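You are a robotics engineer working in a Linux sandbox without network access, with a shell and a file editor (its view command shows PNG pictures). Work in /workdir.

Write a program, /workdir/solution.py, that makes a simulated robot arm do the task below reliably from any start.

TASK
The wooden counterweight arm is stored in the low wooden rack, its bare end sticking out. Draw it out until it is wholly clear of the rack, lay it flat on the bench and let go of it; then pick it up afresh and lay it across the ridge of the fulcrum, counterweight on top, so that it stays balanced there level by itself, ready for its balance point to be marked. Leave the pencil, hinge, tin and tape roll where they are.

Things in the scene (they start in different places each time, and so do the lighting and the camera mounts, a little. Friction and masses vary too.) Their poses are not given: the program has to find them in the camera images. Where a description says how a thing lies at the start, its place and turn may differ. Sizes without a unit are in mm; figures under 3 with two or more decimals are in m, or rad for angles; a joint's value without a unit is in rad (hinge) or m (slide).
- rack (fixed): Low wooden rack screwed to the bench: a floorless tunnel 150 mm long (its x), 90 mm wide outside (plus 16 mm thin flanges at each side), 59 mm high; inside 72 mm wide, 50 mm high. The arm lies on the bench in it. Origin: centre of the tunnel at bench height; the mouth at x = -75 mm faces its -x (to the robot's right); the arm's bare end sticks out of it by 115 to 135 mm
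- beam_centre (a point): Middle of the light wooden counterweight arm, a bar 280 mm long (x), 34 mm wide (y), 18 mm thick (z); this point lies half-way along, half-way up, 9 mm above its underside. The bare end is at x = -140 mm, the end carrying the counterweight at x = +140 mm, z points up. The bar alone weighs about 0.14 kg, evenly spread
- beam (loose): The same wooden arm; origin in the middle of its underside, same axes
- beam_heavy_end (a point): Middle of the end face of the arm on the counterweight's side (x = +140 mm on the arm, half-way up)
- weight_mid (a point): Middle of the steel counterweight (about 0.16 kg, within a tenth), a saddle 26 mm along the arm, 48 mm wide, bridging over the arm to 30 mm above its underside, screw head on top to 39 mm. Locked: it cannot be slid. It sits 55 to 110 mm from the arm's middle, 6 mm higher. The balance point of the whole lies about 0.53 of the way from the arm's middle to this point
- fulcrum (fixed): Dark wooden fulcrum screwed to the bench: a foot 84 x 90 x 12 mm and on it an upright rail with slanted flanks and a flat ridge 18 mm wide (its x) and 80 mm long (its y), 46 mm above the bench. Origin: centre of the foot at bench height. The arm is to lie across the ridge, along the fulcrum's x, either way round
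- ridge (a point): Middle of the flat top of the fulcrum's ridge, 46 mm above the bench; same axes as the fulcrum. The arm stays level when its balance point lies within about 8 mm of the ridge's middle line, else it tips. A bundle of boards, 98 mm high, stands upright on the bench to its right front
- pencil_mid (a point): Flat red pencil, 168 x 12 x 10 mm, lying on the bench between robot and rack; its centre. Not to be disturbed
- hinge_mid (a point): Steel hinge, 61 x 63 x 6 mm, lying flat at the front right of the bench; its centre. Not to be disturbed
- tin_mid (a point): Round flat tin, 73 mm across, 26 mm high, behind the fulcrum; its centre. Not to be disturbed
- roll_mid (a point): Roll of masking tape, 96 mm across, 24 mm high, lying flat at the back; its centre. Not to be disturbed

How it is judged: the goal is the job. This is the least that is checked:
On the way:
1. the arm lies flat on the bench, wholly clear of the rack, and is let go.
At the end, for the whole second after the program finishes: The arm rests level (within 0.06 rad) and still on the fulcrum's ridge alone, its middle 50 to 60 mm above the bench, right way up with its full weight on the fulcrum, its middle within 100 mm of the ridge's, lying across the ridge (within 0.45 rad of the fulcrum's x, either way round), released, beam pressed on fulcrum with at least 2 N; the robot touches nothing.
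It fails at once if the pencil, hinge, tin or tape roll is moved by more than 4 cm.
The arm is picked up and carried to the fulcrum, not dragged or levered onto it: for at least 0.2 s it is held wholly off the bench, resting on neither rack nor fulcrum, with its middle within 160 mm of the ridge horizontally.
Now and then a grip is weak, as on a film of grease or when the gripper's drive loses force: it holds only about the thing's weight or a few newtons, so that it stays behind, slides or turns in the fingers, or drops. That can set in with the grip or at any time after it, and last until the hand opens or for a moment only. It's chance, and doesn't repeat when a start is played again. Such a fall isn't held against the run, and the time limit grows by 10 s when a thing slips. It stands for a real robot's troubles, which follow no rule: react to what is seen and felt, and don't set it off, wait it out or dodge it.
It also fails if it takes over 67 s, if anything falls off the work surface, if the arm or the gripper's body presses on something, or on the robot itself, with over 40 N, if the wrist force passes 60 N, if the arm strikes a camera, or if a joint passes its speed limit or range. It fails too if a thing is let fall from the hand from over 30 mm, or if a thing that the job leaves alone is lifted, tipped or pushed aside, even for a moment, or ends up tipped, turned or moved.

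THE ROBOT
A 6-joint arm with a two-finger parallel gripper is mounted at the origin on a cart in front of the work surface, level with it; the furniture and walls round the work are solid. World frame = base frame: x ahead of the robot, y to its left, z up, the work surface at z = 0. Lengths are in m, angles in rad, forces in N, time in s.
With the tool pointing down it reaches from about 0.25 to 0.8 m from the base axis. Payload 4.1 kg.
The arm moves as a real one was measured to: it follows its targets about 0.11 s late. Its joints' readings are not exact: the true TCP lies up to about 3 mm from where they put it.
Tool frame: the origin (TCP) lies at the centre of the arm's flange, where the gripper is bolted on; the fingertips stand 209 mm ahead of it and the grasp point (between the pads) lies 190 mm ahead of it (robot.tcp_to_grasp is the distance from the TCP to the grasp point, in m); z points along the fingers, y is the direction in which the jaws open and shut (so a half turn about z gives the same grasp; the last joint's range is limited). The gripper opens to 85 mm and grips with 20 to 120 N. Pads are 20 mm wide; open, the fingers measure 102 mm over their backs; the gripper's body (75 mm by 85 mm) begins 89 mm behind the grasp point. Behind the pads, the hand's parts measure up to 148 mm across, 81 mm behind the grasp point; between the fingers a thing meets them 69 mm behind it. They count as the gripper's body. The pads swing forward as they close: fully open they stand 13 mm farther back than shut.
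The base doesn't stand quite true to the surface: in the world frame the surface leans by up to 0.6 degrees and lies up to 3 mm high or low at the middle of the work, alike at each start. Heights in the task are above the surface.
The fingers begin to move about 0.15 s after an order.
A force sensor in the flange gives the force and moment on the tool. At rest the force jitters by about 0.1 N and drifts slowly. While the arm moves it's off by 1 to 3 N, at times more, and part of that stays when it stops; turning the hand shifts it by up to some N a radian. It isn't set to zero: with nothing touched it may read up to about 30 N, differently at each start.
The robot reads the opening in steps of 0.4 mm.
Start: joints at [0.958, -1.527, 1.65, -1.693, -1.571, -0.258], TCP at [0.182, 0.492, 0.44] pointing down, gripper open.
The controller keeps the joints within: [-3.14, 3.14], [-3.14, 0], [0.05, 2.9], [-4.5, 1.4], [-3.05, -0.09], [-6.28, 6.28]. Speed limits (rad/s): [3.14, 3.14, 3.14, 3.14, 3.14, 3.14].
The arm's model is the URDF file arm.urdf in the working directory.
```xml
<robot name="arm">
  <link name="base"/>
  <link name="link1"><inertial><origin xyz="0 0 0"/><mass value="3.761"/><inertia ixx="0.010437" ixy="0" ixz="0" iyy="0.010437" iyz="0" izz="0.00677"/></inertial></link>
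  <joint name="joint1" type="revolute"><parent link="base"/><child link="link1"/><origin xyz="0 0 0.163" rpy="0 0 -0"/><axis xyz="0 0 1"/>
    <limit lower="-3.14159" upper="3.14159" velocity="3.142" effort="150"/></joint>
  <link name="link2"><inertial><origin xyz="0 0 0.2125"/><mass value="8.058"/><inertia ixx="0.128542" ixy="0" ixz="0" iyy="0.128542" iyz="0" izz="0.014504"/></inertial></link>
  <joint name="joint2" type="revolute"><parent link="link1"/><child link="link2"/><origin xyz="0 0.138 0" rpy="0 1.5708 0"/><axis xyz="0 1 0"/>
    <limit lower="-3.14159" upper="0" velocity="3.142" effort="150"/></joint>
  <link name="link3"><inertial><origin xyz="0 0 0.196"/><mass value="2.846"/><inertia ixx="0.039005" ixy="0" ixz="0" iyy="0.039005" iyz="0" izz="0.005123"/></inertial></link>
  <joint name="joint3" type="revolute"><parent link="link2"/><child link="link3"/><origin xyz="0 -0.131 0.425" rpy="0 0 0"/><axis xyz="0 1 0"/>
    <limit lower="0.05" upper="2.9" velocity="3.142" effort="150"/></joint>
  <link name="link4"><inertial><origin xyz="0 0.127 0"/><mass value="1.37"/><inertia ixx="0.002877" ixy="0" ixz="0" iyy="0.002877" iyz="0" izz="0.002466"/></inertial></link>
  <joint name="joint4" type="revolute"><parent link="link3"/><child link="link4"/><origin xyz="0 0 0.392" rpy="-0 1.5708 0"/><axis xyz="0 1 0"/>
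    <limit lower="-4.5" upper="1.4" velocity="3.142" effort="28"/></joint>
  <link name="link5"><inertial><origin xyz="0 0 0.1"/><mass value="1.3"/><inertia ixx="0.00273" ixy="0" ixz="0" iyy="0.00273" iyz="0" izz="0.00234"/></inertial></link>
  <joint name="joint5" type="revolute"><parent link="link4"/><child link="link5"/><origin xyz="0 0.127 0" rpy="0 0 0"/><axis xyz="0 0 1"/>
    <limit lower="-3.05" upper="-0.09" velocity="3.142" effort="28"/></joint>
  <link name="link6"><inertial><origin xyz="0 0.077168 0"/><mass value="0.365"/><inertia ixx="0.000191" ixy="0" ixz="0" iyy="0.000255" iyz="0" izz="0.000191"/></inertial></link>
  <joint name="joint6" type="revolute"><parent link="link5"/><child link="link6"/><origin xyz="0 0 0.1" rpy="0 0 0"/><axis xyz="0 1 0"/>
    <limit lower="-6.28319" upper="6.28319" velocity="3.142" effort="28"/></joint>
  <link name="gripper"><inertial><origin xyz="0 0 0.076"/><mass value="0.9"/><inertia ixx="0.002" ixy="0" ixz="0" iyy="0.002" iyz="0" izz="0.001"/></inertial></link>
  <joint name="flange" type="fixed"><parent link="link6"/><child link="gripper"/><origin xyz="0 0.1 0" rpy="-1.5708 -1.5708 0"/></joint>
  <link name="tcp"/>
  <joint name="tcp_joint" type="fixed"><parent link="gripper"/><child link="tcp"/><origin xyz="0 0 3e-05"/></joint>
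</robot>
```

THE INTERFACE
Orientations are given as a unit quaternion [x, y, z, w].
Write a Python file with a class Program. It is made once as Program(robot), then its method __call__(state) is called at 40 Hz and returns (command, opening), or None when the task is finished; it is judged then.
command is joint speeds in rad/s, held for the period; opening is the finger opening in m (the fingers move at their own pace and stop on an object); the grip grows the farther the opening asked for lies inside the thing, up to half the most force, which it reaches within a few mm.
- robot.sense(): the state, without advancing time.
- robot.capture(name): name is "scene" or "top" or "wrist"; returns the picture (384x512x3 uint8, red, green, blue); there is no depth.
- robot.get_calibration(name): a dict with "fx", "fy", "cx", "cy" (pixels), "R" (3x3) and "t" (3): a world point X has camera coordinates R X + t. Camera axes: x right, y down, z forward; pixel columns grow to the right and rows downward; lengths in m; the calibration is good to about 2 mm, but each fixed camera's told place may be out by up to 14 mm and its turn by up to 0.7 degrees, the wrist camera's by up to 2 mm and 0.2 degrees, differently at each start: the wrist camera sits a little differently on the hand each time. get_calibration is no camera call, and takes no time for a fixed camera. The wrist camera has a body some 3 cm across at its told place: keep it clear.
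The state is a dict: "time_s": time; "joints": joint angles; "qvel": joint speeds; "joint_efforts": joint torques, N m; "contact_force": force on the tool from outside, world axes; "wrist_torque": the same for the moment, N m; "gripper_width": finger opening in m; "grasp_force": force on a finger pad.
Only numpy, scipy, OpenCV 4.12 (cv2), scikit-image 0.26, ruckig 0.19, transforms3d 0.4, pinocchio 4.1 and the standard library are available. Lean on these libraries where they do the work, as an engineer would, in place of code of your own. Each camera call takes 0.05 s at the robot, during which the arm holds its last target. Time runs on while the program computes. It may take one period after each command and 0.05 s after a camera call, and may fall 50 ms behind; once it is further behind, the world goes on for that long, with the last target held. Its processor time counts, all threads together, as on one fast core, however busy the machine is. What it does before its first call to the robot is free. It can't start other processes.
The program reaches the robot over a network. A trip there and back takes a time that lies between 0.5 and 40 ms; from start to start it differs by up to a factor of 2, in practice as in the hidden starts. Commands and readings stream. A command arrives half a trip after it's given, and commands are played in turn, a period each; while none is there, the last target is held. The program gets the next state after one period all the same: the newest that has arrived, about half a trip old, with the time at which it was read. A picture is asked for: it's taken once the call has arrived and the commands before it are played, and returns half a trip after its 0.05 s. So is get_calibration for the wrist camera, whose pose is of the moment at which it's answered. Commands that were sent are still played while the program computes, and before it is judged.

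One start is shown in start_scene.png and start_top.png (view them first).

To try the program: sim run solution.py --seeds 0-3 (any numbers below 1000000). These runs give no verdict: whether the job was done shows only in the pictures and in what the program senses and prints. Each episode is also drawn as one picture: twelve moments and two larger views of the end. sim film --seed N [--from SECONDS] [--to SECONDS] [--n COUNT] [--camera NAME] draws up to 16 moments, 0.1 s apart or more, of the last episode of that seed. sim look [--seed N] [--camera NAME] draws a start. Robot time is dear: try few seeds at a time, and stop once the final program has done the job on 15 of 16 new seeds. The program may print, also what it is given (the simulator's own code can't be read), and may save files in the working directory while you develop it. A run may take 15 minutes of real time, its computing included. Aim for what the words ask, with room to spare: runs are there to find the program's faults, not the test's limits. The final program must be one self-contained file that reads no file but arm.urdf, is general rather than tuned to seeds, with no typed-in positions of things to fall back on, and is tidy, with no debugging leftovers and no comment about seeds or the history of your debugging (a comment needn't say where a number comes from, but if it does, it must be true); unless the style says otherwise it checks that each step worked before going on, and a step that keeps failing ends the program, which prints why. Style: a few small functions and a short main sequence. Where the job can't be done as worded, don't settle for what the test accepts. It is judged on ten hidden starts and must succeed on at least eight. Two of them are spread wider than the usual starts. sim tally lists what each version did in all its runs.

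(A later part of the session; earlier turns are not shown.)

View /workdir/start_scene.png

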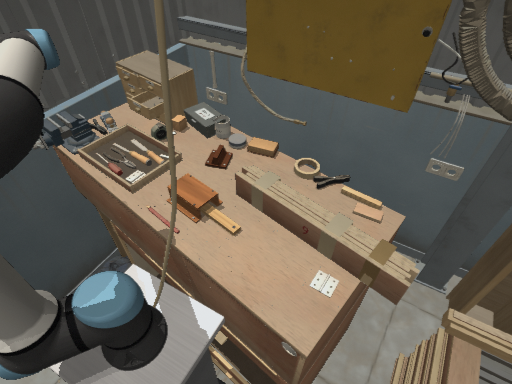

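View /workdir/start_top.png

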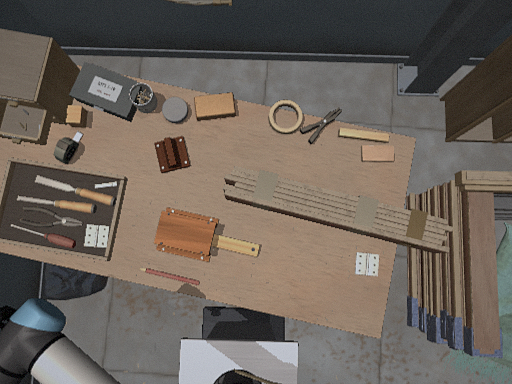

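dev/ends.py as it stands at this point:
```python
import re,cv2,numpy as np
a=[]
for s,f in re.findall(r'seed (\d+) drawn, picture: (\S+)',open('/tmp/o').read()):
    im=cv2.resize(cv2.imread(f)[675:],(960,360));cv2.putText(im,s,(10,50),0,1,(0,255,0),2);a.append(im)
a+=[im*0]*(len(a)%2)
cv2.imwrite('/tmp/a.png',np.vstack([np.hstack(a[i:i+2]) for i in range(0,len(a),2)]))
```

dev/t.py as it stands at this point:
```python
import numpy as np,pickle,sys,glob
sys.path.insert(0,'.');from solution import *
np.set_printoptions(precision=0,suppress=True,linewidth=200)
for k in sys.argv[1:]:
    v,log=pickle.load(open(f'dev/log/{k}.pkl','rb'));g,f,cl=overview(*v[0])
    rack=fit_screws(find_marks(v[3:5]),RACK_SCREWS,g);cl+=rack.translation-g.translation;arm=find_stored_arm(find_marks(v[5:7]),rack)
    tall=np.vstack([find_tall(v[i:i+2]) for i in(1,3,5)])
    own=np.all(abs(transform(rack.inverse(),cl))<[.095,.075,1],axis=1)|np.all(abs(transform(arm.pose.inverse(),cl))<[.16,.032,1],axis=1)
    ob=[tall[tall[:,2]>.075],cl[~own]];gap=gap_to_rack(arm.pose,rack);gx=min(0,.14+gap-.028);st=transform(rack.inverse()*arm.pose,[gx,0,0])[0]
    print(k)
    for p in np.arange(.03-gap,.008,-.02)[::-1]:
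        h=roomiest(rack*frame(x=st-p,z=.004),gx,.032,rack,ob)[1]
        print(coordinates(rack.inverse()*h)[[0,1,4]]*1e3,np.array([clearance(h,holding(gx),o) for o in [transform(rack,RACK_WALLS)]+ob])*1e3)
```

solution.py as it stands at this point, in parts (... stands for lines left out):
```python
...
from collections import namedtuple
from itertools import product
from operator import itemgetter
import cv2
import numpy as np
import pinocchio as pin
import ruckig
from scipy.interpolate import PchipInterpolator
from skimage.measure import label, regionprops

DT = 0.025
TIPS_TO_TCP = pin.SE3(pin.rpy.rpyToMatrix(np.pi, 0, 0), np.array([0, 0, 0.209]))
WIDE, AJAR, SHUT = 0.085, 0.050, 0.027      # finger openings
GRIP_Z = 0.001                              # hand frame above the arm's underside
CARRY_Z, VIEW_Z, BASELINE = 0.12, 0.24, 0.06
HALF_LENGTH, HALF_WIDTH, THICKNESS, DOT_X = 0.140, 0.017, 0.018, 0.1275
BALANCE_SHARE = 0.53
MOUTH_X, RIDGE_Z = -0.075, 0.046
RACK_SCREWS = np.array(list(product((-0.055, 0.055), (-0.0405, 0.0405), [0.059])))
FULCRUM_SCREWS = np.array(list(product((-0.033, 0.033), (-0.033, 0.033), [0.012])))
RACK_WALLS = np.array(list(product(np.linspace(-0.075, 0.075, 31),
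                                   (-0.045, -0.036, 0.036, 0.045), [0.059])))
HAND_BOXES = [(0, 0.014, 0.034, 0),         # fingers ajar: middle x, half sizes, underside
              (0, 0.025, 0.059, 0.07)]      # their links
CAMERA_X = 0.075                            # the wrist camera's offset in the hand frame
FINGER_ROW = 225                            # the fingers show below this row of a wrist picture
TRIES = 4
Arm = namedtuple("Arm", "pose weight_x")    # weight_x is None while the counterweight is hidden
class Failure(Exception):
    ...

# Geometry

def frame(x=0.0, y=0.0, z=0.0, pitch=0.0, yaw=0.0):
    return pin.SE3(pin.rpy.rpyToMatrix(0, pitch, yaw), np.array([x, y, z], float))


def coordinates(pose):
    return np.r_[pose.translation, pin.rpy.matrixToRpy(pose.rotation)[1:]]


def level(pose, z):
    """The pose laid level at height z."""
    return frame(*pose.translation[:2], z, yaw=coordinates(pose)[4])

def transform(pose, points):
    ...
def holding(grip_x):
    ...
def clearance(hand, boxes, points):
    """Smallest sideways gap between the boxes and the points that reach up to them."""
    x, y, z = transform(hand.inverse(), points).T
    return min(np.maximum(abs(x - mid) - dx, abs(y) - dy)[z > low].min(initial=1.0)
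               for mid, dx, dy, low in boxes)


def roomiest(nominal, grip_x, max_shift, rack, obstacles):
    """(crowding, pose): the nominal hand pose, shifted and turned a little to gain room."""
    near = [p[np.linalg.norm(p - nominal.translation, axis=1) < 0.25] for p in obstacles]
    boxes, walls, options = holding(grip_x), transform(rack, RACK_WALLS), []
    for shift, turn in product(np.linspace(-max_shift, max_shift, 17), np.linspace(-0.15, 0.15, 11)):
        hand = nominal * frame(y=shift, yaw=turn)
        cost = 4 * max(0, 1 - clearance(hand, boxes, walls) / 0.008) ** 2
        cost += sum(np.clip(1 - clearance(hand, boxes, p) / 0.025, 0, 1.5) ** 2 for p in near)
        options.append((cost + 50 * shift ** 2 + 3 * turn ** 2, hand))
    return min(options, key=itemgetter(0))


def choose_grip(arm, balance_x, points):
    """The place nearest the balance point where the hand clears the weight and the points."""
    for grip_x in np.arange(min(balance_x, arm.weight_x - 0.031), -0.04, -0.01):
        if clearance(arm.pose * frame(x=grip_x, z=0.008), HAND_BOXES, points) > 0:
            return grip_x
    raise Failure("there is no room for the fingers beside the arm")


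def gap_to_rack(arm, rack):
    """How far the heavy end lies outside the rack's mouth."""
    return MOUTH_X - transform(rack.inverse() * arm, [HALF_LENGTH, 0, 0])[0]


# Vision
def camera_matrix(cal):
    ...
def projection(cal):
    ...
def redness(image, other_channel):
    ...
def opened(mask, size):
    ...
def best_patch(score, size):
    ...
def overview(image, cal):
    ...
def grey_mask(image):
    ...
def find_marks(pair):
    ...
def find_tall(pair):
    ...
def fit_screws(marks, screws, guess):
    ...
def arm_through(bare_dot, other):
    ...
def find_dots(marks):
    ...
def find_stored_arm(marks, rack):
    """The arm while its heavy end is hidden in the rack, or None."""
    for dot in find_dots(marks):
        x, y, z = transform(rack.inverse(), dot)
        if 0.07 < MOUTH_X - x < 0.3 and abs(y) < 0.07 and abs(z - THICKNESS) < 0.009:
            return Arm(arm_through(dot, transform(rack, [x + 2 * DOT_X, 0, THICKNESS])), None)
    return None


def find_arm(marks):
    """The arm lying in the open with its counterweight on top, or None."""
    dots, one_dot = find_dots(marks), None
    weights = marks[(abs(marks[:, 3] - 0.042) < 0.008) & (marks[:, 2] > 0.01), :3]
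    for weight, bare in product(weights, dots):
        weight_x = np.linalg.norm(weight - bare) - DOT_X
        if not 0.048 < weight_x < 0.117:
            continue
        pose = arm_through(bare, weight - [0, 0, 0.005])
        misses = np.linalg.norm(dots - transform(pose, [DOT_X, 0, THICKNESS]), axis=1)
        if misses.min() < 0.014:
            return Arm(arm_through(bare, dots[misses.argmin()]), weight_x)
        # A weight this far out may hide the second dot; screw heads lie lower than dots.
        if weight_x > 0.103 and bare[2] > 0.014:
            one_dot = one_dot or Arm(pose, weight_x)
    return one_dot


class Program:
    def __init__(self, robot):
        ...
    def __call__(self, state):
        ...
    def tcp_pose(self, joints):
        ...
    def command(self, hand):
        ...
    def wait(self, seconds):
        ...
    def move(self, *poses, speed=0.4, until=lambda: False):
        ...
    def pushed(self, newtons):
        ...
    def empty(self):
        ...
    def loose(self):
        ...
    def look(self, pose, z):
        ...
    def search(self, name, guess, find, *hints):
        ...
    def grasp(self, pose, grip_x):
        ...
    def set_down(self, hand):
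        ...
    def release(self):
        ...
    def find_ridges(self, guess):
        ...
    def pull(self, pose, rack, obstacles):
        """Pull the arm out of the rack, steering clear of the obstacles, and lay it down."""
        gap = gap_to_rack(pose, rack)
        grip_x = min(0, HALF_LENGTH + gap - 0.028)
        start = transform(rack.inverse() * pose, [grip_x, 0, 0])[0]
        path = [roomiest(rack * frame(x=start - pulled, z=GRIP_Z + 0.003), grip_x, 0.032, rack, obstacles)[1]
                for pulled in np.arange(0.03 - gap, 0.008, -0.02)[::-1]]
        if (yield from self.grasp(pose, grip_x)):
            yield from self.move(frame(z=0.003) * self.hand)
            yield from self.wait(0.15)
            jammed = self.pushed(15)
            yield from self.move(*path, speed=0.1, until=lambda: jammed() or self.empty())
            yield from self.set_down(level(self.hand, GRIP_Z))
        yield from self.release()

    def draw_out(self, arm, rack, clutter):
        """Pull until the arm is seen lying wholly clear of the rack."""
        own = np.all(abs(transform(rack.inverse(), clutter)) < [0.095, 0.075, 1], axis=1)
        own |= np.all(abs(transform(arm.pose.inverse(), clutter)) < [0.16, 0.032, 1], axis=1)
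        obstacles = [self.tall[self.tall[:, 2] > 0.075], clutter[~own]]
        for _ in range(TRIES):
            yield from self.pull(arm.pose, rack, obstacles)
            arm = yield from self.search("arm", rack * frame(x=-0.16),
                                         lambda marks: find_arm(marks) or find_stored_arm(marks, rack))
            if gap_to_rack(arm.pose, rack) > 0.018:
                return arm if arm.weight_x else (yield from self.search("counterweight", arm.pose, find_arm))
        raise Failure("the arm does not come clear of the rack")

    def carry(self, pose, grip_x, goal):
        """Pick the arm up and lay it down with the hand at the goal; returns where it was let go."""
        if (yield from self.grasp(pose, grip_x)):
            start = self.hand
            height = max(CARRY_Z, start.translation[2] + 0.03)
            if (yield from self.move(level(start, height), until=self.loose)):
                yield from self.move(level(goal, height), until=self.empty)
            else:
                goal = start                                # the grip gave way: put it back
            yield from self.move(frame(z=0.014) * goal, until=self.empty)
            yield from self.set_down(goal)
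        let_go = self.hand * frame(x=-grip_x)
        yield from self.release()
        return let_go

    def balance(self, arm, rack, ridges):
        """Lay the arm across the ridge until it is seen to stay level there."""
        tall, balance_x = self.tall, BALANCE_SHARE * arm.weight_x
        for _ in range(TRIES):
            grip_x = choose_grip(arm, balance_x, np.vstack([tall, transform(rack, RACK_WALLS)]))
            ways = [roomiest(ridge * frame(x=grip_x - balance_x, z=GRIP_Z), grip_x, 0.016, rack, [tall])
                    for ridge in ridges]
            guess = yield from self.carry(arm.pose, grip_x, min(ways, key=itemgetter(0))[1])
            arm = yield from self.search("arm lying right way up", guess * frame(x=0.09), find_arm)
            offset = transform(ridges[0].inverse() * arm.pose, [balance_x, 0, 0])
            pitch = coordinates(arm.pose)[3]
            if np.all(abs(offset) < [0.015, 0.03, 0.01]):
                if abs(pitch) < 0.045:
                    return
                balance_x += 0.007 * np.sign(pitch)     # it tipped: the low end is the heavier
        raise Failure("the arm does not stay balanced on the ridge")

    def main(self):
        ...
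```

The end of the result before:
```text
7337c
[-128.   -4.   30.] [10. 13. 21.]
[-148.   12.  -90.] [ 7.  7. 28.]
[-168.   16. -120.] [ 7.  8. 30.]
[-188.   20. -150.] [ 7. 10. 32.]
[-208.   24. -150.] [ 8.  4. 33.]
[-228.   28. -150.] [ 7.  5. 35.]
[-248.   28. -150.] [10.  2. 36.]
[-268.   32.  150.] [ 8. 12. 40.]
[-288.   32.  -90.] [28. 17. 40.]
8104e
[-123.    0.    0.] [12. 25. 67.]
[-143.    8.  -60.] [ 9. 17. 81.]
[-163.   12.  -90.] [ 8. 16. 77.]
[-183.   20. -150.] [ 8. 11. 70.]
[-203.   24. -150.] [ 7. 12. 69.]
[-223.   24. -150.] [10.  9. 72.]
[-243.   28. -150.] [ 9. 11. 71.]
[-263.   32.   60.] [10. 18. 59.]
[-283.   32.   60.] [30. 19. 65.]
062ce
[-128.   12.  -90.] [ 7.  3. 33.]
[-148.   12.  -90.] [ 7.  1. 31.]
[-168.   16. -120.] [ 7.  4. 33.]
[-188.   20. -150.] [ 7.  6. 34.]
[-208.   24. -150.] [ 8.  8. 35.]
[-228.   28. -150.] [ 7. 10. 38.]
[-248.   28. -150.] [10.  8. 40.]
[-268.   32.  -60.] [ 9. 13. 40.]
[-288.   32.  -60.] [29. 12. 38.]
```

```bash
cd /workdir; python3 - <<'E'
s=open('solution.py').read()
def rep(a,b):
    global s
    assert s.count(a)==1,a
    s=s.replace(a,b)
def block(a,b,new):
    global s
    i=s.index(a);j=s.index(b,i) if b else len(s)
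    s=s[:i]+new+s[j:]
rep("def roomiest(nominal, grip_x,","def roomiest(nominal, boxes,")
rep("boxes, walls, options = holding(grip_x), transform","walls, options = transform")
rep("walls) / 0.008)","walls) / 0.006)")
rep("np.linspace(-max_shift, max_shift, 17)","np.linspace(-max_shift, max_shift, 21)")
rep("z=GRIP_Z), grip_x, 0.016, rack","z=GRIP_Z), holding(grip_x), 0.016, rack")
block("        gap = gap_to_rack(pose, rack)\n","        if (yield from self.grasp","        grip_x, path = plan_pull(pose, rack, obstacles)\n")
rep('''

# Vision''','''

def plan_pull(pose, rack, obstacles):
    """(grip_x, hand poses) to draw the arm out; planned from the end, so that it swerves early."""
    gap = gap_to_rack(pose, rack)
    grip_x = min(0, HALF_LENGTH + gap - 0.028)
    travel, step = PULL_GAP - gap, 0.02
    tail = (HALF_LENGTH - grip_x, PULL_GAP, HALF_WIDTH, 0)      # keeps the heavy end facing the mouth
    end_x = transform(rack.inverse() * pose, [grip_x, 0, 0])[0] - travel
    hand, path = rack * frame(x=end_x, z=GRIP_Z + PULL_LIFT), []
    for _ in np.arange(travel, 0.008, -step):
        path.insert(0, roomiest(hand, [*holding(grip_x), tail], 0.035, rack, obstacles)[1])
        hand = frame(*step * rack.rotation[:, 0]) * path[0]
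    return grip_x, path


# Vision''')
rep("frame(z=0.003) * self.hand","frame(z=PULL_LIFT) * self.hand")
rep("CARRY_Z, VIEW_Z","PULL_LIFT, PULL_GAP = 0.003, 0.030          # the arm is drawn this high, to this far from the rack\nCARRY_Z, VIEW_Z")
rep('def gap_to_rack(arm, rack):','def gap_to_rack(pose, rack):');rep("rack.inverse() * arm, [HALF","rack.inverse() * pose, [HALF")
open('solution.py','w').write(s)
t=open('dev/t.py').read()
t=t.replace("    for p in np.arange(.03-gap,.008,-.02)[::-1]:\n        h=roomiest(rack*frame(x=st-p,z=.004),gx,.032,rack,ob)[1]\n","    for h in plan_pull(arm.pose,rack,ob)[1]:\n")
t+="    print('regrasp',clearance(h*frame(x=.058-gx),HAND_BOXES,tall))\n"
open('dev/t.py','w').write(t)
E
python3 dev/t.py 7337c 8104e 062ce 72e8c
```

```text
7337c
[-135.   19. -150.] [ 6. 17. 38.]
[-155.   19. -150.] [ 6. 13. 35.]
[-175.   19. -150.] [ 6. 10. 32.]
[-194.   26. -180.] [ 7.  9. 36.]
[-209.   43. -270.] [ 5. 23. 46.]
[-225.   56. -330.] [ 6. 31. 53.]
[-245.   56. -300.] [ 7. 26. 53.]
[-265.   52. -210.] [ 7. 21. 54.]
[-288.   35. -120.] [27. 19. 41.]
regrasp 0.012889070585168139
8104e
[-129.   15. -120.] [ 6. 28. 69.]
[-149.   15. -120.] [ 6. 23. 72.]
[-169.   15. -120.] [ 7. 17. 74.]
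[-187.   25. -180.] [ 7. 16. 64.]
[-205.   32. -210.] [ 7. 19. 61.]
[-221.   45. -270.] [ 6. 28. 51.]
[-241.   45. -240.] [ 6. 24. 56.]
[-261.   45. -180.] [ 7. 26. 58.]
[-283.   35. -120.] [27. 19. 68.]
regrasp 0.01313337651291463
062ce
[-133.   18. -150.] [ 5.  9. 40.]
[-153.   18. -150.] [ 5.  6. 37.]
[-172.   22. -150.] [ 5.  9. 37.]
[-192.   25. -180.] [ 7.  9. 37.]
[-208.   39. -240.] [ 5. 18. 45.]
[-227.   45. -270.] [ 7. 23. 49.]
[-247.   45. -240.] [ 8. 22. 49.]
[-267.   45. -180.] [ 8. 22. 53.]
[-288.   35. -120.] [27. 14. 42.]
regrasp 0.008467768612697602
72e8c
[-112.    0.   30.] [ 7. 53. 56.]
[-132.    0.   30.] [ 7. 54. 59.]
[-152.    0.   30.] [ 7. 55. 59.]
[-172.    0.   30.] [ 7. 55. 59.]
[-192.    0.   30.] [ 7. 56. 59.]
[-212.    0.   30.] [ 7. 56. 60.]
[-232.    0.   30.] [ 7. 57. 60.]
[-252.    3.   30.] [ 7. 61. 57.]
[-272.    3.   30.] [11. 62. 42.]
[-292.    4.   30.] [29. 63. 22.]
regrasp 0.062390320000874355
```

```bash
cd /workdir; sed -i 's/tail\], 0.035/tail], 0.04/; s/abs(y) < 0.07 and/abs(y) < 0.1 and/' solution.py
cat > dev/faults.py <<'E'

_L=Program
class Program(_L):
    t0=None; n=0
    def carry(s,pose,gx,goal):
        s.n+=1
        if s.n==1: goal=goal*frame(x=.0125 if goal.translation[0]>.65 else -.0125)
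        return (yield from super().carry(pose,gx,goal))
    def empty(s):
        return super().empty() or (s.t0 is not None and 1.7<s.state['time_s']-s.t0<2.6)
    def __call__(s,st):
        o=super().__call__(st)
        if s.t0 is None and s.opening==SHUT: s.t0=st['time_s']
        if o and s.t0 and 1.4<st['time_s']-s.t0<2.0: o=(o[0],.036)
        return o
E
dev/go 1,106 dev/faults.py | tee /tmp/o | cut -c1-170; python3 dev/ends.py
```

View /tmp/a.png

```text
seed 1: ran (52.51 s, 1.13 s of it while the program computed)
  peaks (forces smoothed over 0.04 s; joint_speed as a share of its limit): {'wrist_N': 17.38, 'joint_speed': 0.47}
  printed:
    2.9 search fulcrum [ 0.6583  0.1976  0.     -0.      1.8269] z 0.24 w 0.0849 0
    5.1 search rack [ 0.4958  0.1898  0.     -0.      1.429 ] z 0.24 w 0.0849 0
    7.1 search arm [array([ 0.4859,  0.1293,  0.    , -0.    ,  1.4191]), None] z 0.24 w 0.0849 0
    10.5 grasp  True z 0.001 w 0.0301 60
    12.2 set_down  None z 0.004 w 0.0359 0
    15.2 search arm [array([ 0.4619,  0.0738,  0.    , -0.    ,  1.296 ]), None] z 0.24 w 0.0849 0
    18.4 grasp  True z 0.001 w 0.0301 59
    21.4 set_down  None z 0.0014 w 0.0297 60
    24.4 search arm [array([ 0.4243, -0.0457,  0.    , -0.    ,  1.2663]), 0.0824] z 0.24 w 0.0849 0
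    27.4 grasp  True z 0.001 w 0.0301 59
    32.2 set_down  None z 0.049 w 0.0297 60
    33.4 carry  [ 0.6661  0.1674  0.049  -0.      1.8269] z 0.169 w 0.0502 0
    40.6 search arm lying right way up [array([0.648 , 0.2302, 0.0377, 0.276 , 1.8309]), 0.0833] z 0.3 w 0.0849 0
    43.7 grasp  True z 0.0268 w 0.0301 60
    48.2 set_down  None z 0.0472 w 0.0301 60
    49.4 carry  [ 0.6692  0.1553  0.0472 -0.      1.8269] z 0.1672 w 0.0502 0
    51.1 search arm lying right way up [array([ 0.667 ,  0.1548,  0.0452, -0.0067,  1.8263]), 0.0841] z 0.24 w 0.0849 0
    The arm is balanced on the ridge.
    log 062ce
seed 106: ran (40.9 s, 0.98 s of it while the program computed)
  peaks (forces smoothed over 0.04 s; joint_speed as a share of its limit): {'wrist_N': 18.47, 'joint_speed': 0.68}
  printed:
    2.9 search fulcrum [ 0.579   0.1754  0.     -0.      1.6137] z 0.24 w 0.0849 0
    6.0 search fulcrum [ 0.5803  0.1749  0.      0.     -1.5283] z 0.24 w 0.0849 0
    9.0 search rack [ 0.4313  0.203   0.     -0.      1.3646] z 0.24 w 0.0849 0
    11.1 search arm [array([ 0.4208,  0.1566,  0.    , -0.    ,  1.3588]), None] z 0.24 w 0.0849 0
    14.5 grasp  True z 0.001 w 0.0301 59
    16.2 set_down  None z 0.004 w 0.0359 0
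    19.1 search arm [array([ 0.4064,  0.0881,  0.    , -0.    ,  1.3582]), None] z 0.24 w 0.0849 0
    22.3 grasp  True z 0.001 w 0.0301 59
    25.1 set_down  None z 0.0013 w 0.0297 60
    28.0 search arm [array([ 0.3804, -0.0369,  0.    , -0.    ,  1.3542]), 0.0708] z 0.24 w 0.0849 0
    31.0 grasp  True z 0.001 w 0.0301 59
    36.7 set_down  None z 0.0488 w 0.0297 60
    37.8 carry  [ 0.5937  0.2254  0.0488  0.     -1.5883] z 0.1688 w 0.0502 0
    39.5 search arm lying right way up [array([ 0.5927,  0.226 ,  0.0452, -0.0368, -1.5871]), 0.0706] z 0.24 w 0.0849 0
    The arm is balanced on the ridge.
    log 76775
seed 1 drawn, picture: /workdir/pics/film_23_1.png
seed 106 drawn, picture: /workdir/pics/film_23_106.png
2 run
```

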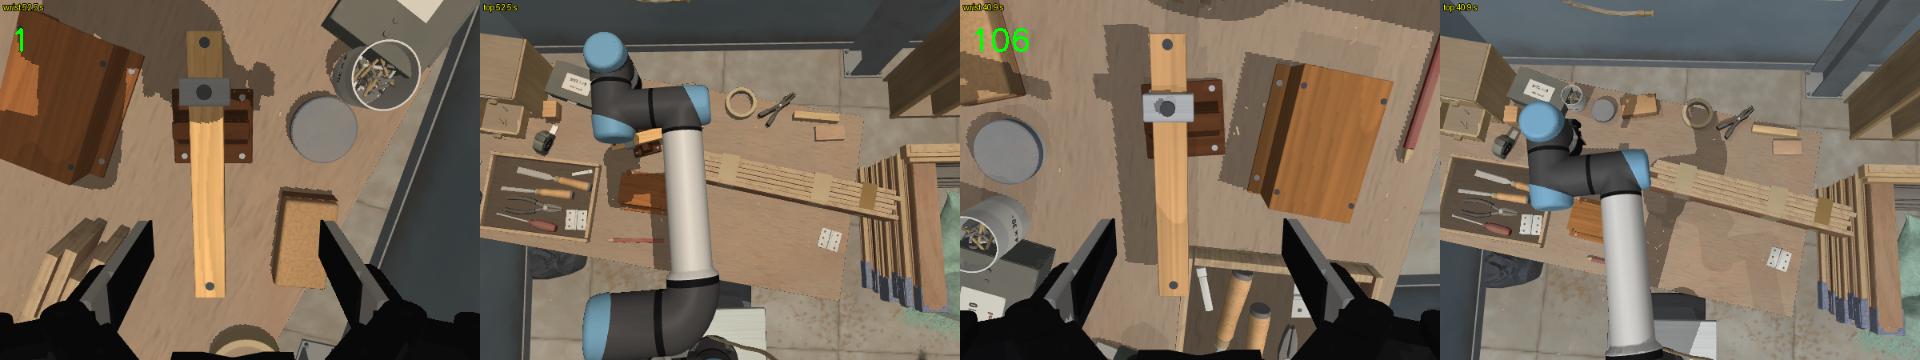

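```bash
cd /workdir; python3 - <<'E'
s=open('solution.py').read()
def rep(a,b):
    global s
    assert s.count(a)==1,a
    s=s.replace(a,b)
def block(a,b,new):
    global s
    i=s.index(a);j=s.index(b,i) if b else len(s)
    s=s[:i]+new+s[j:]
block("            guess = yield from self.carry",'        raise Failure("the arm does not stay','''            goal = min(ways, key=itemgetter(0))[1]
            let_go = yield from self.carry(arm.pose, grip_x, goal)
            arm = yield from self.search("arm lying right way up", let_go * frame(x=0.05), find_arm)
            if is_balanced(arm, ridges[0]):
                return
            print("The arm is not balanced on the ridge yet.")
            if np.linalg.norm(let_go.translation - goal.translation) < 0.007:
                balance_x += 0.006 * np.sign(coordinates(arm.pose)[3])      # the low end is the heavier
''')
rep("let_go = self.hand * frame(x=-grip_x)","let_go = self.hand")
rep('''        raise Failure("the arm does not come''','''            print("The arm is not clear of the rack yet.")
        raise Failure("the arm does not come''')
rep('''def plan_pull''','''def is_balanced(arm, ridge):
    """Whether the arm lies level on the ridge; its pitch is less sure with a dot hidden."""
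    offset = transform(ridge.inverse() * arm.pose, [BALANCE_SHARE * arm.weight_x, 0, 0])
    max_pitch = 0.022 if arm.weight_x < HIDING_X else 0.05
    return np.all(abs(offset) < [0.015, 0.03, 0.01]) and abs(coordinates(arm.pose)[3]) < max_pitch


def plan_pull''')
rep('''        # A weight this far out may hide the second dot; screw heads lie lower than dots.
        if weight_x > 0.103 and bare[2] > 0.014:''','''        if weight_x > HIDING_X and bare[2] > 0.014:         # anything lower is a screw head''')
rep("BALANCE_SHARE = 0.53","HIDING_X = 0.103                            # a counterweight this far out may hide the dot beside it\nBALANCE_SHARE = 0.53")
rep('''def coordinates(pose):
''','''def coordinates(pose):
    """The inverse of frame: (x, y, z, pitch, yaw)."""
''')
open('solution.py','w').write(s)
E
sed -n 45,500p solution.py; sim run solution.py --seeds 2000-2007 | tee /tmp/o; python3 dev/ends.py
```

View /tmp/a.png

```text

# Geometry

def frame(x=0.0, y=0.0, z=0.0, pitch=0.0, yaw=0.0):
    return pin.SE3(pin.rpy.rpyToMatrix(0, pitch, yaw), np.array([x, y, z], float))


def coordinates(pose):
    """The inverse of frame: (x, y, z, pitch, yaw)."""
    return np.r_[pose.translation, pin.rpy.matrixToRpy(pose.rotation)[1:]]


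def level(pose, z):
    """The pose laid level at height z."""
    return frame(*pose.translation[:2], z, yaw=coordinates(pose)[4])


def transform(pose, points):
    return np.asarray(points) @ pose.rotation.T + pose.translation


def holding(grip_x):
    """The boxes that make up the hand together with the arm, gripped at grip_x."""
    bar = (-grip_x, HALF_LENGTH, HALF_WIDTH, 0)
    weight_anywhere = (0.083 - grip_x, 0.041, 0.024, 0)
    return [*HAND_BOXES, bar, weight_anywhere]


def clearance(hand, boxes, points):
    """Smallest sideways gap between the boxes and the points that reach up to them."""
    x, y, z = transform(hand.inverse(), points).T
    return min(np.maximum(abs(x - mid) - dx, abs(y) - dy)[z > low].min(initial=1.0)
               for mid, dx, dy, low in boxes)


def roomiest(nominal, boxes, max_shift, rack, obstacles):
    """(crowding, pose): the nominal hand pose, shifted and turned a little to gain room."""
    near = [p[np.linalg.norm(p - nominal.translation, axis=1) < 0.25] for p in obstacles]
    walls, options = transform(rack, RACK_WALLS), []
    for shift, turn in product(np.linspace(-max_shift, max_shift, 21), np.linspace(-0.15, 0.15, 11)):
        hand = nominal * frame(y=shift, yaw=turn)
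        cost = 4 * max(0, 1 - clearance(hand, boxes, walls) / 0.006) ** 2
        cost += sum(np.clip(1 - clearance(hand, boxes, p) / 0.025, 0, 1.5) ** 2 for p in near)
        options.append((cost + 50 * shift ** 2 + 3 * turn ** 2, hand))
    return min(options, key=itemgetter(0))


def choose_grip(arm, balance_x, points):
    """The place nearest the balance point where the hand clears the weight and the points."""
    for grip_x in np.arange(min(balance_x, arm.weight_x - 0.031), -0.04, -0.01):
        if clearance(arm.pose * frame(x=grip_x, z=0.008), HAND_BOXES, points) > 0:
            return grip_x
    raise Failure("there is no room for the fingers beside the arm")


def gap_to_rack(pose, rack):
    """How far the heavy end lies outside the rack's mouth."""
    return MOUTH_X - transform(rack.inverse() * pose, [HALF_LENGTH, 0, 0])[0]


def is_balanced(arm, ridge):
    """Whether the arm lies level on the ridge; its pitch is less sure with a dot hidden."""
    offset = transform(ridge.inverse() * arm.pose, [BALANCE_SHARE * arm.weight_x, 0, 0])
    max_pitch = 0.022 if arm.weight_x < HIDING_X else 0.05
    return np.all(abs(offset) < [0.015, 0.03, 0.01]) and abs(coordinates(arm.pose)[3]) < max_pitch


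def plan_pull(pose, rack, obstacles):
    """(grip_x, hand poses) to draw the arm out; planned from the end, so that it swerves early."""
    gap = gap_to_rack(pose, rack)
    grip_x = min(0, HALF_LENGTH + gap - 0.028)
    travel, step = PULL_GAP - gap, 0.02
    tail = (HALF_LENGTH - grip_x, PULL_GAP, HALF_WIDTH, 0)      # keeps the heavy end facing the mouth
    end_x = transform(rack.inverse() * pose, [grip_x, 0, 0])[0] - travel
    hand, path = rack * frame(x=end_x, z=GRIP_Z + PULL_LIFT), []
    for _ in np.arange(travel, 0.008, -step):
        path.insert(0, roomiest(hand, [*holding(grip_x), tail], 0.04, rack, obstacles)[1])
        hand = frame(*step * rack.rotation[:, 0]) * path[0]
    return grip_x, path


# Vision

def camera_matrix(cal):
    return np.array([[cal["fx"], 0, cal["cx"]], [0, cal["fy"], cal["cy"]], [0, 0, 1]])


def projection(cal):
    return camera_matrix(cal) @ np.c_[cal["R"], cal["t"]]


def redness(image, other_channel):
    """Log ratio of red to another channel, which shadows hardly change."""
    logs = np.log(cv2.GaussianBlur(image.astype(np.float32), (0, 0), 0.7) + 4)
    return logs[..., 0] - logs[..., other_channel]


def opened(mask, size):
    """The mask without its parts narrower than size."""
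    return cv2.morphologyEx(mask.astype(np.uint8), cv2.MORPH_OPEN, np.ones((size, size), np.uint8)) > 0


def best_patch(score, size):
    """Index of the middle of the square patch with the highest mean score."""
    return np.unravel_index(cv2.blur(score, (size, size), borderType=cv2.BORDER_CONSTANT).argmax(), score.shape)


def overview(image, cal):
    """Rough rack and fulcrum poses and the points of low clutter, from the top camera."""
    x, y = np.mgrid[0.2:0.8:0.002, -0.5:0.5:0.002]
    grid = np.dstack([x, y, np.full_like(x, 0.02)])
    pixels = cv2.perspectiveTransform(grid, projection(cal)).astype(np.float32)
    plan = cv2.remap(image, pixels, None, cv2.INTER_LINEAR)
    red = redness(plan, 1)
    red -= np.median(red)
    middle = best_patch(np.clip(red, 0, 0.2), 60)
    blobs = label(opened(red > cv2.blur(red, (20, 20))[middle] / 2, 9))
    rack = max(regionprops(blobs), key=lambda blob: (blob.label == blobs[middle], blob.area))
    dark = (plan[..., 1] < 0.65 * np.median(plan[..., 1])) & (blobs != rack.label)
    fulcrum = best_patch(np.clip(red, -0.15, 0.15) * dark, 44)
    clutter = grid[::2, ::2][opened(abs(red) > 0.095, 3)[::2, ::2]]
    # The fulcrum's screws form a square: its x is taken as the side that runs most nearly left.
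    return (frame(*grid[blobs == rack.label].mean(0)[:2], yaw=rack.orientation % np.pi),
            frame(*grid[fulcrum][:2], yaw=np.pi / 2), clutter)


def grey_mask(image):
    """Pixels greyer than the bench; the redder the wood round them, the less is asked."""
    red = redness(image, 2)
    red -= np.median(red[:FINGER_ROW])
    around = cv2.morphologyEx(red, cv2.MORPH_CLOSE, np.ones((17, 17), np.uint8))
    return red < 0.5 * np.clip(around, 0, 0.25) - 0.2


def find_marks(pair):
    """Rows (x, y, z, diameter) of the grey blobs that both wrist pictures show."""
    blobs = []
    for image, _ in pair:
        _, _, stats, centres = cv2.connectedComponentsWithStats(grey_mask(image).astype(np.uint8))
        blobs.append([(c, area) for c, area in zip(centres, stats[:, 4]) if 8 < area < 5000])
    cal, marks = pair[0][1], []
    for (a, area_a), (b, area_b) in product(*blobs):
        if abs(a[1] - b[1]) < 2 and 35 < a[0] - b[0] < 95 and 0.6 < area_a / area_b < 1.7:
            point = cv2.triangulatePoints(projection(cal), projection(pair[1][1]), a, b)[:, 0]
            point = point[:3] / point[3]
            scale = (cal["R"] @ point + cal["t"])[2] / cal["fx"]
            if 0 < point[2] < 0.16:
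                marks.append([*point, scale * np.sqrt(2 * (area_a + area_b) / np.pi)])
    return np.reshape(marks, (-1, 4))


def find_tall(pair):
    """Points of whatever stands higher than the ridge, by stereo matching."""
    (left, cal), (right, _) = pair
    matcher = cv2.StereoSGBM_create(44, 48, 7, P1=600, P2=4000, disp12MaxDiff=1,
                                    uniquenessRatio=10, speckleWindowSize=800, speckleRange=1)
    padded = [np.pad(image, ((0, 0), (92, 0), (0, 0))) for image in (left, right)]
    disparity = matcher.compute(*padded)[:, 92:] / 16
    v, u = np.indices(disparity.shape)
    fingers = (v > FINGER_ROW) & (np.maximum(u - cal["cx"], cal["cx"] - u + disparity) > 80)
    valid = opened((disparity >= 44) & (u > disparity + 8) & ~fingers, 5)
    rays = np.c_[u[valid], v[valid], np.ones(valid.sum())] @ np.linalg.inv(camera_matrix(cal)).T
    points = (rays * cal["fx"] * BASELINE / disparity[valid, None] - cal["t"]) @ cal["R"]
    points = points[(points[:, 2] > RIDGE_Z + 0.005) & (points[:, 2] < CARRY_Z)]
    cells, counts = np.unique(np.round(points / 0.005), axis=0, return_counts=True)
    return cells[counts >= 10] * 0.005


def fit_screws(marks, screws, guess):
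    """The pose near the guess that puts at least three of the screws on marks, or None."""
    seen = marks[(abs(marks[:, 2] - screws[0, 2]) < 0.012) & (marks[:, 3] < 0.012), :2] @ [1, 1j]
    pattern = screws[:, :2] @ [1, 1j]
    for mark, screw, yaw in product(seen, pattern, coordinates(guess)[4] + np.linspace(-0.6, 0.6, 25)):
        misses = abs(((pattern - screw) * np.exp(1j * yaw) + mark)[:, None] - seen)
        hit = misses.min(1) < 0.004
        if hit.sum() >= 3:
            model, found = pattern[hit], seen[misses.argmin(1)[hit]]
            yaw = np.angle(np.vdot(model - model.mean(), found))
            centre = found.mean() - model.mean() * np.exp(1j * yaw)
            if abs(centre - guess.translation[:2] @ [1, 1j]) < 0.06:
                return frame(centre.real, centre.imag, yaw=yaw)
    return None


def arm_through(bare_dot, other):
    """The arm's pose from the dot at its bare end and another point on its top's centre line."""
    dx, dy, dz = other - bare_dot
    top = frame(*bare_dot, -np.arctan2(dz, np.hypot(dx, dy)), np.arctan2(dy, dx))
    arm = top * frame(x=DOT_X, z=-THICKNESS)
    on_bench = max(bare_dot[2], other[2]) < THICKNESS + 0.009
    return level(arm, 0) if on_bench else arm


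def find_dots(marks):
    """The marks that have the size of the arm's dots, largest first."""
    dots = marks[(marks[:, 3] > 0.006) & (marks[:, 3] < 0.012)]
    return dots[np.argsort(-dots[:, 3]), :3]


def find_stored_arm(marks, rack):
    """The arm while its heavy end is hidden in the rack, or None."""
    for dot in find_dots(marks):
        x, y, z = transform(rack.inverse(), dot)
        if 0.07 < MOUTH_X - x < 0.3 and abs(y) < 0.1 and abs(z - THICKNESS) < 0.009:
            return Arm(arm_through(dot, transform(rack, [x + 2 * DOT_X, 0, THICKNESS])), None)
    return None


def find_arm(marks):
    """The arm lying in the open with its counterweight on top, or None."""
    dots, one_dot = find_dots(marks), None
    weights = marks[(abs(marks[:, 3] - 0.042) < 0.008) & (marks[:, 2] > 0.01), :3]
    for weight, bare in product(weights, dots):
        weight_x = np.linalg.norm(weight - bare) - DOT_X
        if not 0.048 < weight_x < 0.117:
            continue
        pose = arm_through(bare, weight - [0, 0, 0.005])
        misses = np.linalg.norm(dots - transform(pose, [DOT_X, 0, THICKNESS]), axis=1)
        if misses.min() < 0.014:
            return Arm(arm_through(bare, dots[misses.argmin()]), weight_x)
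        if weight_x > HIDING_X and bare[2] > 0.014:         # anything lower is a screw head
            one_dot = one_dot or Arm(pose, weight_x)
    return one_dot


class Program:
    def __init__(self, robot):
        cv2.setNumThreads(1)
        self.model = pin.buildModelFromUrdf("arm.urdf")
        self.data = self.model.createData()
        self.tcp = self.model.getFrameId("tcp")
        self.robot = robot
        self.state = robot.sense()
        self.joints = np.array(self.state["joints"])
        self.hand = self.tcp_pose(self.joints) * TIPS_TO_TCP.inverse()
        self.opening = WIDE
        self.tall = np.empty((0, 3))
        self.steps = self.main()

    def __call__(self, state):
        self.state = state
        try:
            return next(self.steps, None)
        except Failure as why:
            print("Stopped:", why)
            return None

    # Motion

    def tcp_pose(self, joints):
        pin.framesForwardKinematics(self.model, self.data, joints)
        return self.data.oMf[self.tcp].copy()

    def command(self, hand):
        """The command that brings the hand's target to this pose in one period."""
        joints = self.joints.copy()
        for _ in range(3):
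            error = pin.log(self.tcp_pose(joints).actInv(hand * TIPS_TO_TCP)).vector
            joints += np.linalg.solve(pin.computeFrameJacobian(self.model, self.data, joints, self.tcp), error)
        speeds = (joints - self.joints) / DT
        if abs(speeds).max() > 2.9:
            raise Failure("a pose is out of reach")
        self.joints, self.hand = joints, hand
        return speeds, self.opening

    def wait(self, seconds):
        for _ in range(round(seconds / DT)):
            yield self.command(self.hand)

    def move(self, *poses, speed=0.4, until=lambda: False):
        """Move smoothly through the poses; returns False if `until` cut it short.

        The yaw stays within half a turn of straight ahead, so the wrist never winds up.
        """
        knots = np.array([coordinates(pose) for pose in (self.hand, *poses)])
        legs = np.linalg.norm(np.diff(knots, axis=0) * [1, 1, 1, 0.3, 0.2], axis=1) + 1e-6
        path = PchipInterpolator(np.r_[0, np.cumsum(legs)], knots)
        limits, profile = ruckig.InputParameter(1), ruckig.Trajectory(1)
        limits.current_position, limits.target_position = [0], [legs.sum()]
        limits.max_velocity, limits.max_acceleration, limits.max_jerk = [speed], [1.5], [15]
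        ruckig.Ruckig(1).calculate(limits, profile)
        for t in np.arange(DT, profile.duration + DT, DT):
            if until():
                return False
            yield self.command(frame(*path(profile.at_time(t)[0][0])))
        return True

    def pushed(self, newtons):
        """A test for the force on the hand having changed by this much from now."""
        rest = np.array(self.state["contact_force"])
        return lambda: np.linalg.norm(self.state["contact_force"] - rest) > newtons

    def empty(self):
        return self.state["gripper_width"] < SHUT + 0.001

    def loose(self):
        return self.empty() or self.state["grasp_force"] < 10

    # Steps

    def look(self, pose, z):
        """Take two wrist pictures side by side from above the pose; returns the marks in them."""
        centre = level(pose, z) * frame(x=-CAMERA_X)
        centre.translation[:2] *= min(1, 0.74 / np.linalg.norm(centre.translation[:2]))
        self.opening = WIDE
        pair = []
        for y in BASELINE / 2, -BASELINE / 2:
            yield from self.move(centre * frame(y=y))
            yield from self.wait(0.25)
            pair.append((self.robot.capture("wrist"), self.robot.get_calibration("wrist")))
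        self.tall = np.vstack([self.tall, find_tall(pair)])
        return find_marks(pair)

    def search(self, name, guess, find, *hints):
        """Look on and around the guess until find(marks, *hints) has a result."""
        for x, y, rise in (0, 0, 0), (-0.04, 0.06, 0.06), (-0.04, -0.06, 0.06), (0.06, 0, 0.06):
            marks = yield from self.look(guess * frame(x, y), VIEW_Z + rise)
            found = find(marks, *hints)
            if found is not None:
                return found
        raise Failure(f"the wrist camera cannot find the {name}")

    def grasp(self, pose, grip_x):
        """Close on the arm at grip_x; returns whether it is firmly gripped."""
        grip = pose * frame(x=grip_x, z=GRIP_Z)
        self.opening = AJAR
        yield from self.move(grip * frame(z=CARRY_Z))
        blocked = self.pushed(10)
        if not ((yield from self.move(grip * frame(z=0.02), until=blocked))
                and (yield from self.move(grip, speed=0.04, until=blocked))):
            return False
        for self.opening in np.linspace(AJAR, SHUT, 20):
            yield self.command(self.hand)
        yield from self.wait(0.35)
        return not self.loose()

    def set_down(self, hand):
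        """Lower the held arm slowly to about this hand pose, until it is felt to rest."""
        yield from self.wait(0.25)
        resting = self.pushed(4)
        yield from self.move(frame(z=-0.006) * hand, speed=0.006, until=lambda: resting() or self.empty())
        touching = self.tcp_pose(np.array(self.state["joints"])) * TIPS_TO_TCP.inverse()
        yield from self.move(pin.SE3(self.hand.rotation, touching.translation))

    def release(self):
        self.opening = AJAR
        yield from self.wait(0.5)
        yield from self.move(self.hand * frame(z=CARRY_Z))

    def find_ridges(self, guess):
        """The ridge's pose, and the same turned about if the arm's long end may lack room.

        Each is measured with the hand turned that way round, so that camera errors cancel.
        """
        ridges = []
        for _ in range(2):
            fulcrum = yield from self.search("fulcrum", guess * frame(x=0.02), fit_screws, FULCRUM_SCREWS, guess)
            ridges.append(level(fulcrum, RIDGE_Z))
            if clearance(ridges[-1], holding(BALANCE_SHARE * 0.110), self.tall) > 0.025:
                break
            guess = fulcrum * frame(yaw=np.pi)
        return ridges

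    def pull(self, pose, rack, obstacles):
        """Pull the arm out of the rack, steering clear of the obstacles, and lay it down."""
        grip_x, path = plan_pull(pose, rack, obstacles)
        if (yield from self.grasp(pose, grip_x)):
            yield from self.move(frame(z=PULL_LIFT) * self.hand)
            yield from self.wait(0.15)
            jammed = self.pushed(15)
            yield from self.move(*path, speed=0.1, until=lambda: jammed() or self.empty())
            yield from self.set_down(level(self.hand, GRIP_Z))
        yield from self.release()

    def draw_out(self, arm, rack, clutter):
        """Pull until the arm is seen lying wholly clear of the rack."""
        own = np.all(abs(transform(rack.inverse(), clutter)) < [0.095, 0.075, 1], axis=1)
        own |= np.all(abs(transform(arm.pose.inverse(), clutter)) < [0.16, 0.032, 1], axis=1)
        obstacles = [self.tall[self.tall[:, 2] > 0.075], clutter[~own]]
        for _ in range(TRIES):
            yield from self.pull(arm.pose, rack, obstacles)
            arm = yield from self.search("arm", rack * frame(x=-0.16),
                                         lambda marks: find_arm(marks) or find_stored_arm(marks, rack))
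            if gap_to_rack(arm.pose, rack) > 0.018:
                return arm if arm.weight_x else (yield from self.search("counterweight", arm.pose, find_arm))
            print("The arm is not clear of the rack yet.")
        raise Failure("the arm does not come clear of the rack")

    def carry(self, pose, grip_x, goal):
        """Pick the arm up and lay it down with the hand at the goal; returns where it was let go."""
        if (yield from self.grasp(pose, grip_x)):
            start = self.hand
            height = max(CARRY_Z, start.translation[2] + 0.03)
            if (yield from self.move(level(start, height), until=self.loose)):
                yield from self.move(level(goal, height), until=self.empty)
            else:
                goal = start                                # the grip gave way: put it back
            yield from self.move(frame(z=0.014) * goal, until=self.empty)
            yield from self.set_down(goal)
        let_go = self.hand
        yield from self.release()
        return let_go

    def balance(self, arm, rack, ridges):
        """Lay the arm across the ridge until it is seen to stay level there."""
        tall, balance_x = self.tall, BALANCE_SHARE * arm.weight_x
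        for _ in range(TRIES):
            grip_x = choose_grip(arm, balance_x, np.vstack([tall, transform(rack, RACK_WALLS)]))
            ways = [roomiest(ridge * frame(x=grip_x - balance_x, z=GRIP_Z), holding(grip_x), 0.016, rack, [tall])
                    for ridge in ridges]
            goal = min(ways, key=itemgetter(0))[1]
            let_go = yield from self.carry(arm.pose, grip_x, goal)
            arm = yield from self.search("arm lying right way up", let_go * frame(x=0.05), find_arm)
            if is_balanced(arm, ridges[0]):
                return
            print("The arm is not balanced on the ridge yet.")
            if np.linalg.norm(let_go.translation - goal.translation) < 0.007:
                balance_x += 0.006 * np.sign(coordinates(arm.pose)[3])      # the low end is the heavier
        raise Failure("the arm does not stay balanced on the ridge")

    def main(self):
        guess, fulcrum, clutter = overview(self.robot.capture("top"), self.robot.get_calibration("top"))
        ridges = yield from self.find_ridges(fulcrum)
        rack = yield from self.search("rack", guess * frame(x=0.02), fit_screws, RACK_SCREWS, guess)
        clutter += rack.translation - guess.translation     # takes out the top camera's error
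        # Looking from behind the arm also shows, between the fingers, the boards along its way.
        arm = yield from self.search("arm", rack * frame(-0.16, -0.06), find_stored_arm, rack)
        arm = yield from self.draw_out(arm, rack, clutter)
        yield from self.balance(arm, rack, ridges)
        print("The arm is balanced on the ridge.")
seed 2000: ran (38.38 s, 0.87 s of it while the program computed)
  peaks (forces smoothed over 0.04 s; joint_speed as a share of its limit): {'wrist_N': 17.93, 'joint_speed': 0.67}
  printed:
    The arm is balanced on the ridge.
seed 2001: ran (29.52 s, 0.62 s of it while the program computed)
  peaks (forces smoothed over 0.04 s; joint_speed as a share of its limit): {'wrist_N': 17.11, 'joint_speed': 0.39}
  printed:
    The arm is balanced on the ridge.
seed 2002: ran (29.6 s, 0.61 s of it while the program computed)
  peaks (forces smoothed over 0.04 s; joint_speed as a share of its limit): {'wrist_N': 17.97, 'joint_speed': 0.37}
  printed:
    The arm is balanced on the ridge.
seed 2003: ran (33.25 s, 0.73 s of it while the program computed)
  peaks (forces smoothed over 0.04 s; joint_speed as a share of its limit): {'wrist_N': 17.98, 'joint_speed': 0.66}
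  printed:
    The arm is balanced on the ridge.
seed 2004: ran (29.2 s, 0.53 s of it while the program computed)
  peaks (forces smoothed over 0.04 s; joint_speed as a share of its limit): {'wrist_N': 19.42, 'joint_speed': 0.41}
  printed:
    The arm is balanced on the ridge.
seed 2005: ran (29.14 s, 0.53 s of it while the program computed)
  peaks (forces smoothed over 0.04 s; joint_speed as a share of its limit): {'wrist_N': 16.8, 'joint_speed': 0.39}
  printed:
    The arm is balanced on the ridge.
seed 2006: ran (33.42 s, 0.7 s of it while the program computed)
  peaks (forces smoothed over 0.04 s; joint_speed as a share of its limit): {'wrist_N': 21.19, 'joint_speed': 0.69}
  printed:
    The arm is balanced on the ridge.
seed 2007: ran (28.92 s, 0.56 s of it while the program computed)
  peaks (forces smoothed over 0.04 s; joint_speed as a share of its limit): {'wrist_N': 17.5, 'joint_speed': 0.37}
  printed:
    The arm is balanced on the ridge.
seed 2000 drawn, picture: /workdir/pics/film_31_2000.png
seed 2001 drawn, picture: /workdir/pics/film_31_2001.png
seed 2002 drawn, picture: /workdir/pics/film_31_2002.png
seed 2003 drawn, picture: /workdir/pics/film_31_2003.png
seed 2004 drawn, picture: /workdir/pics/film_31_2004.png
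seed 2005 drawn, picture: /workdir/pics/film_31_2005.png
seed 2006 drawn, picture: /workdir/pics/film_31_2006.png
seed 2007 drawn, picture: /workdir/pics/film_31_2007.png
8 run
```

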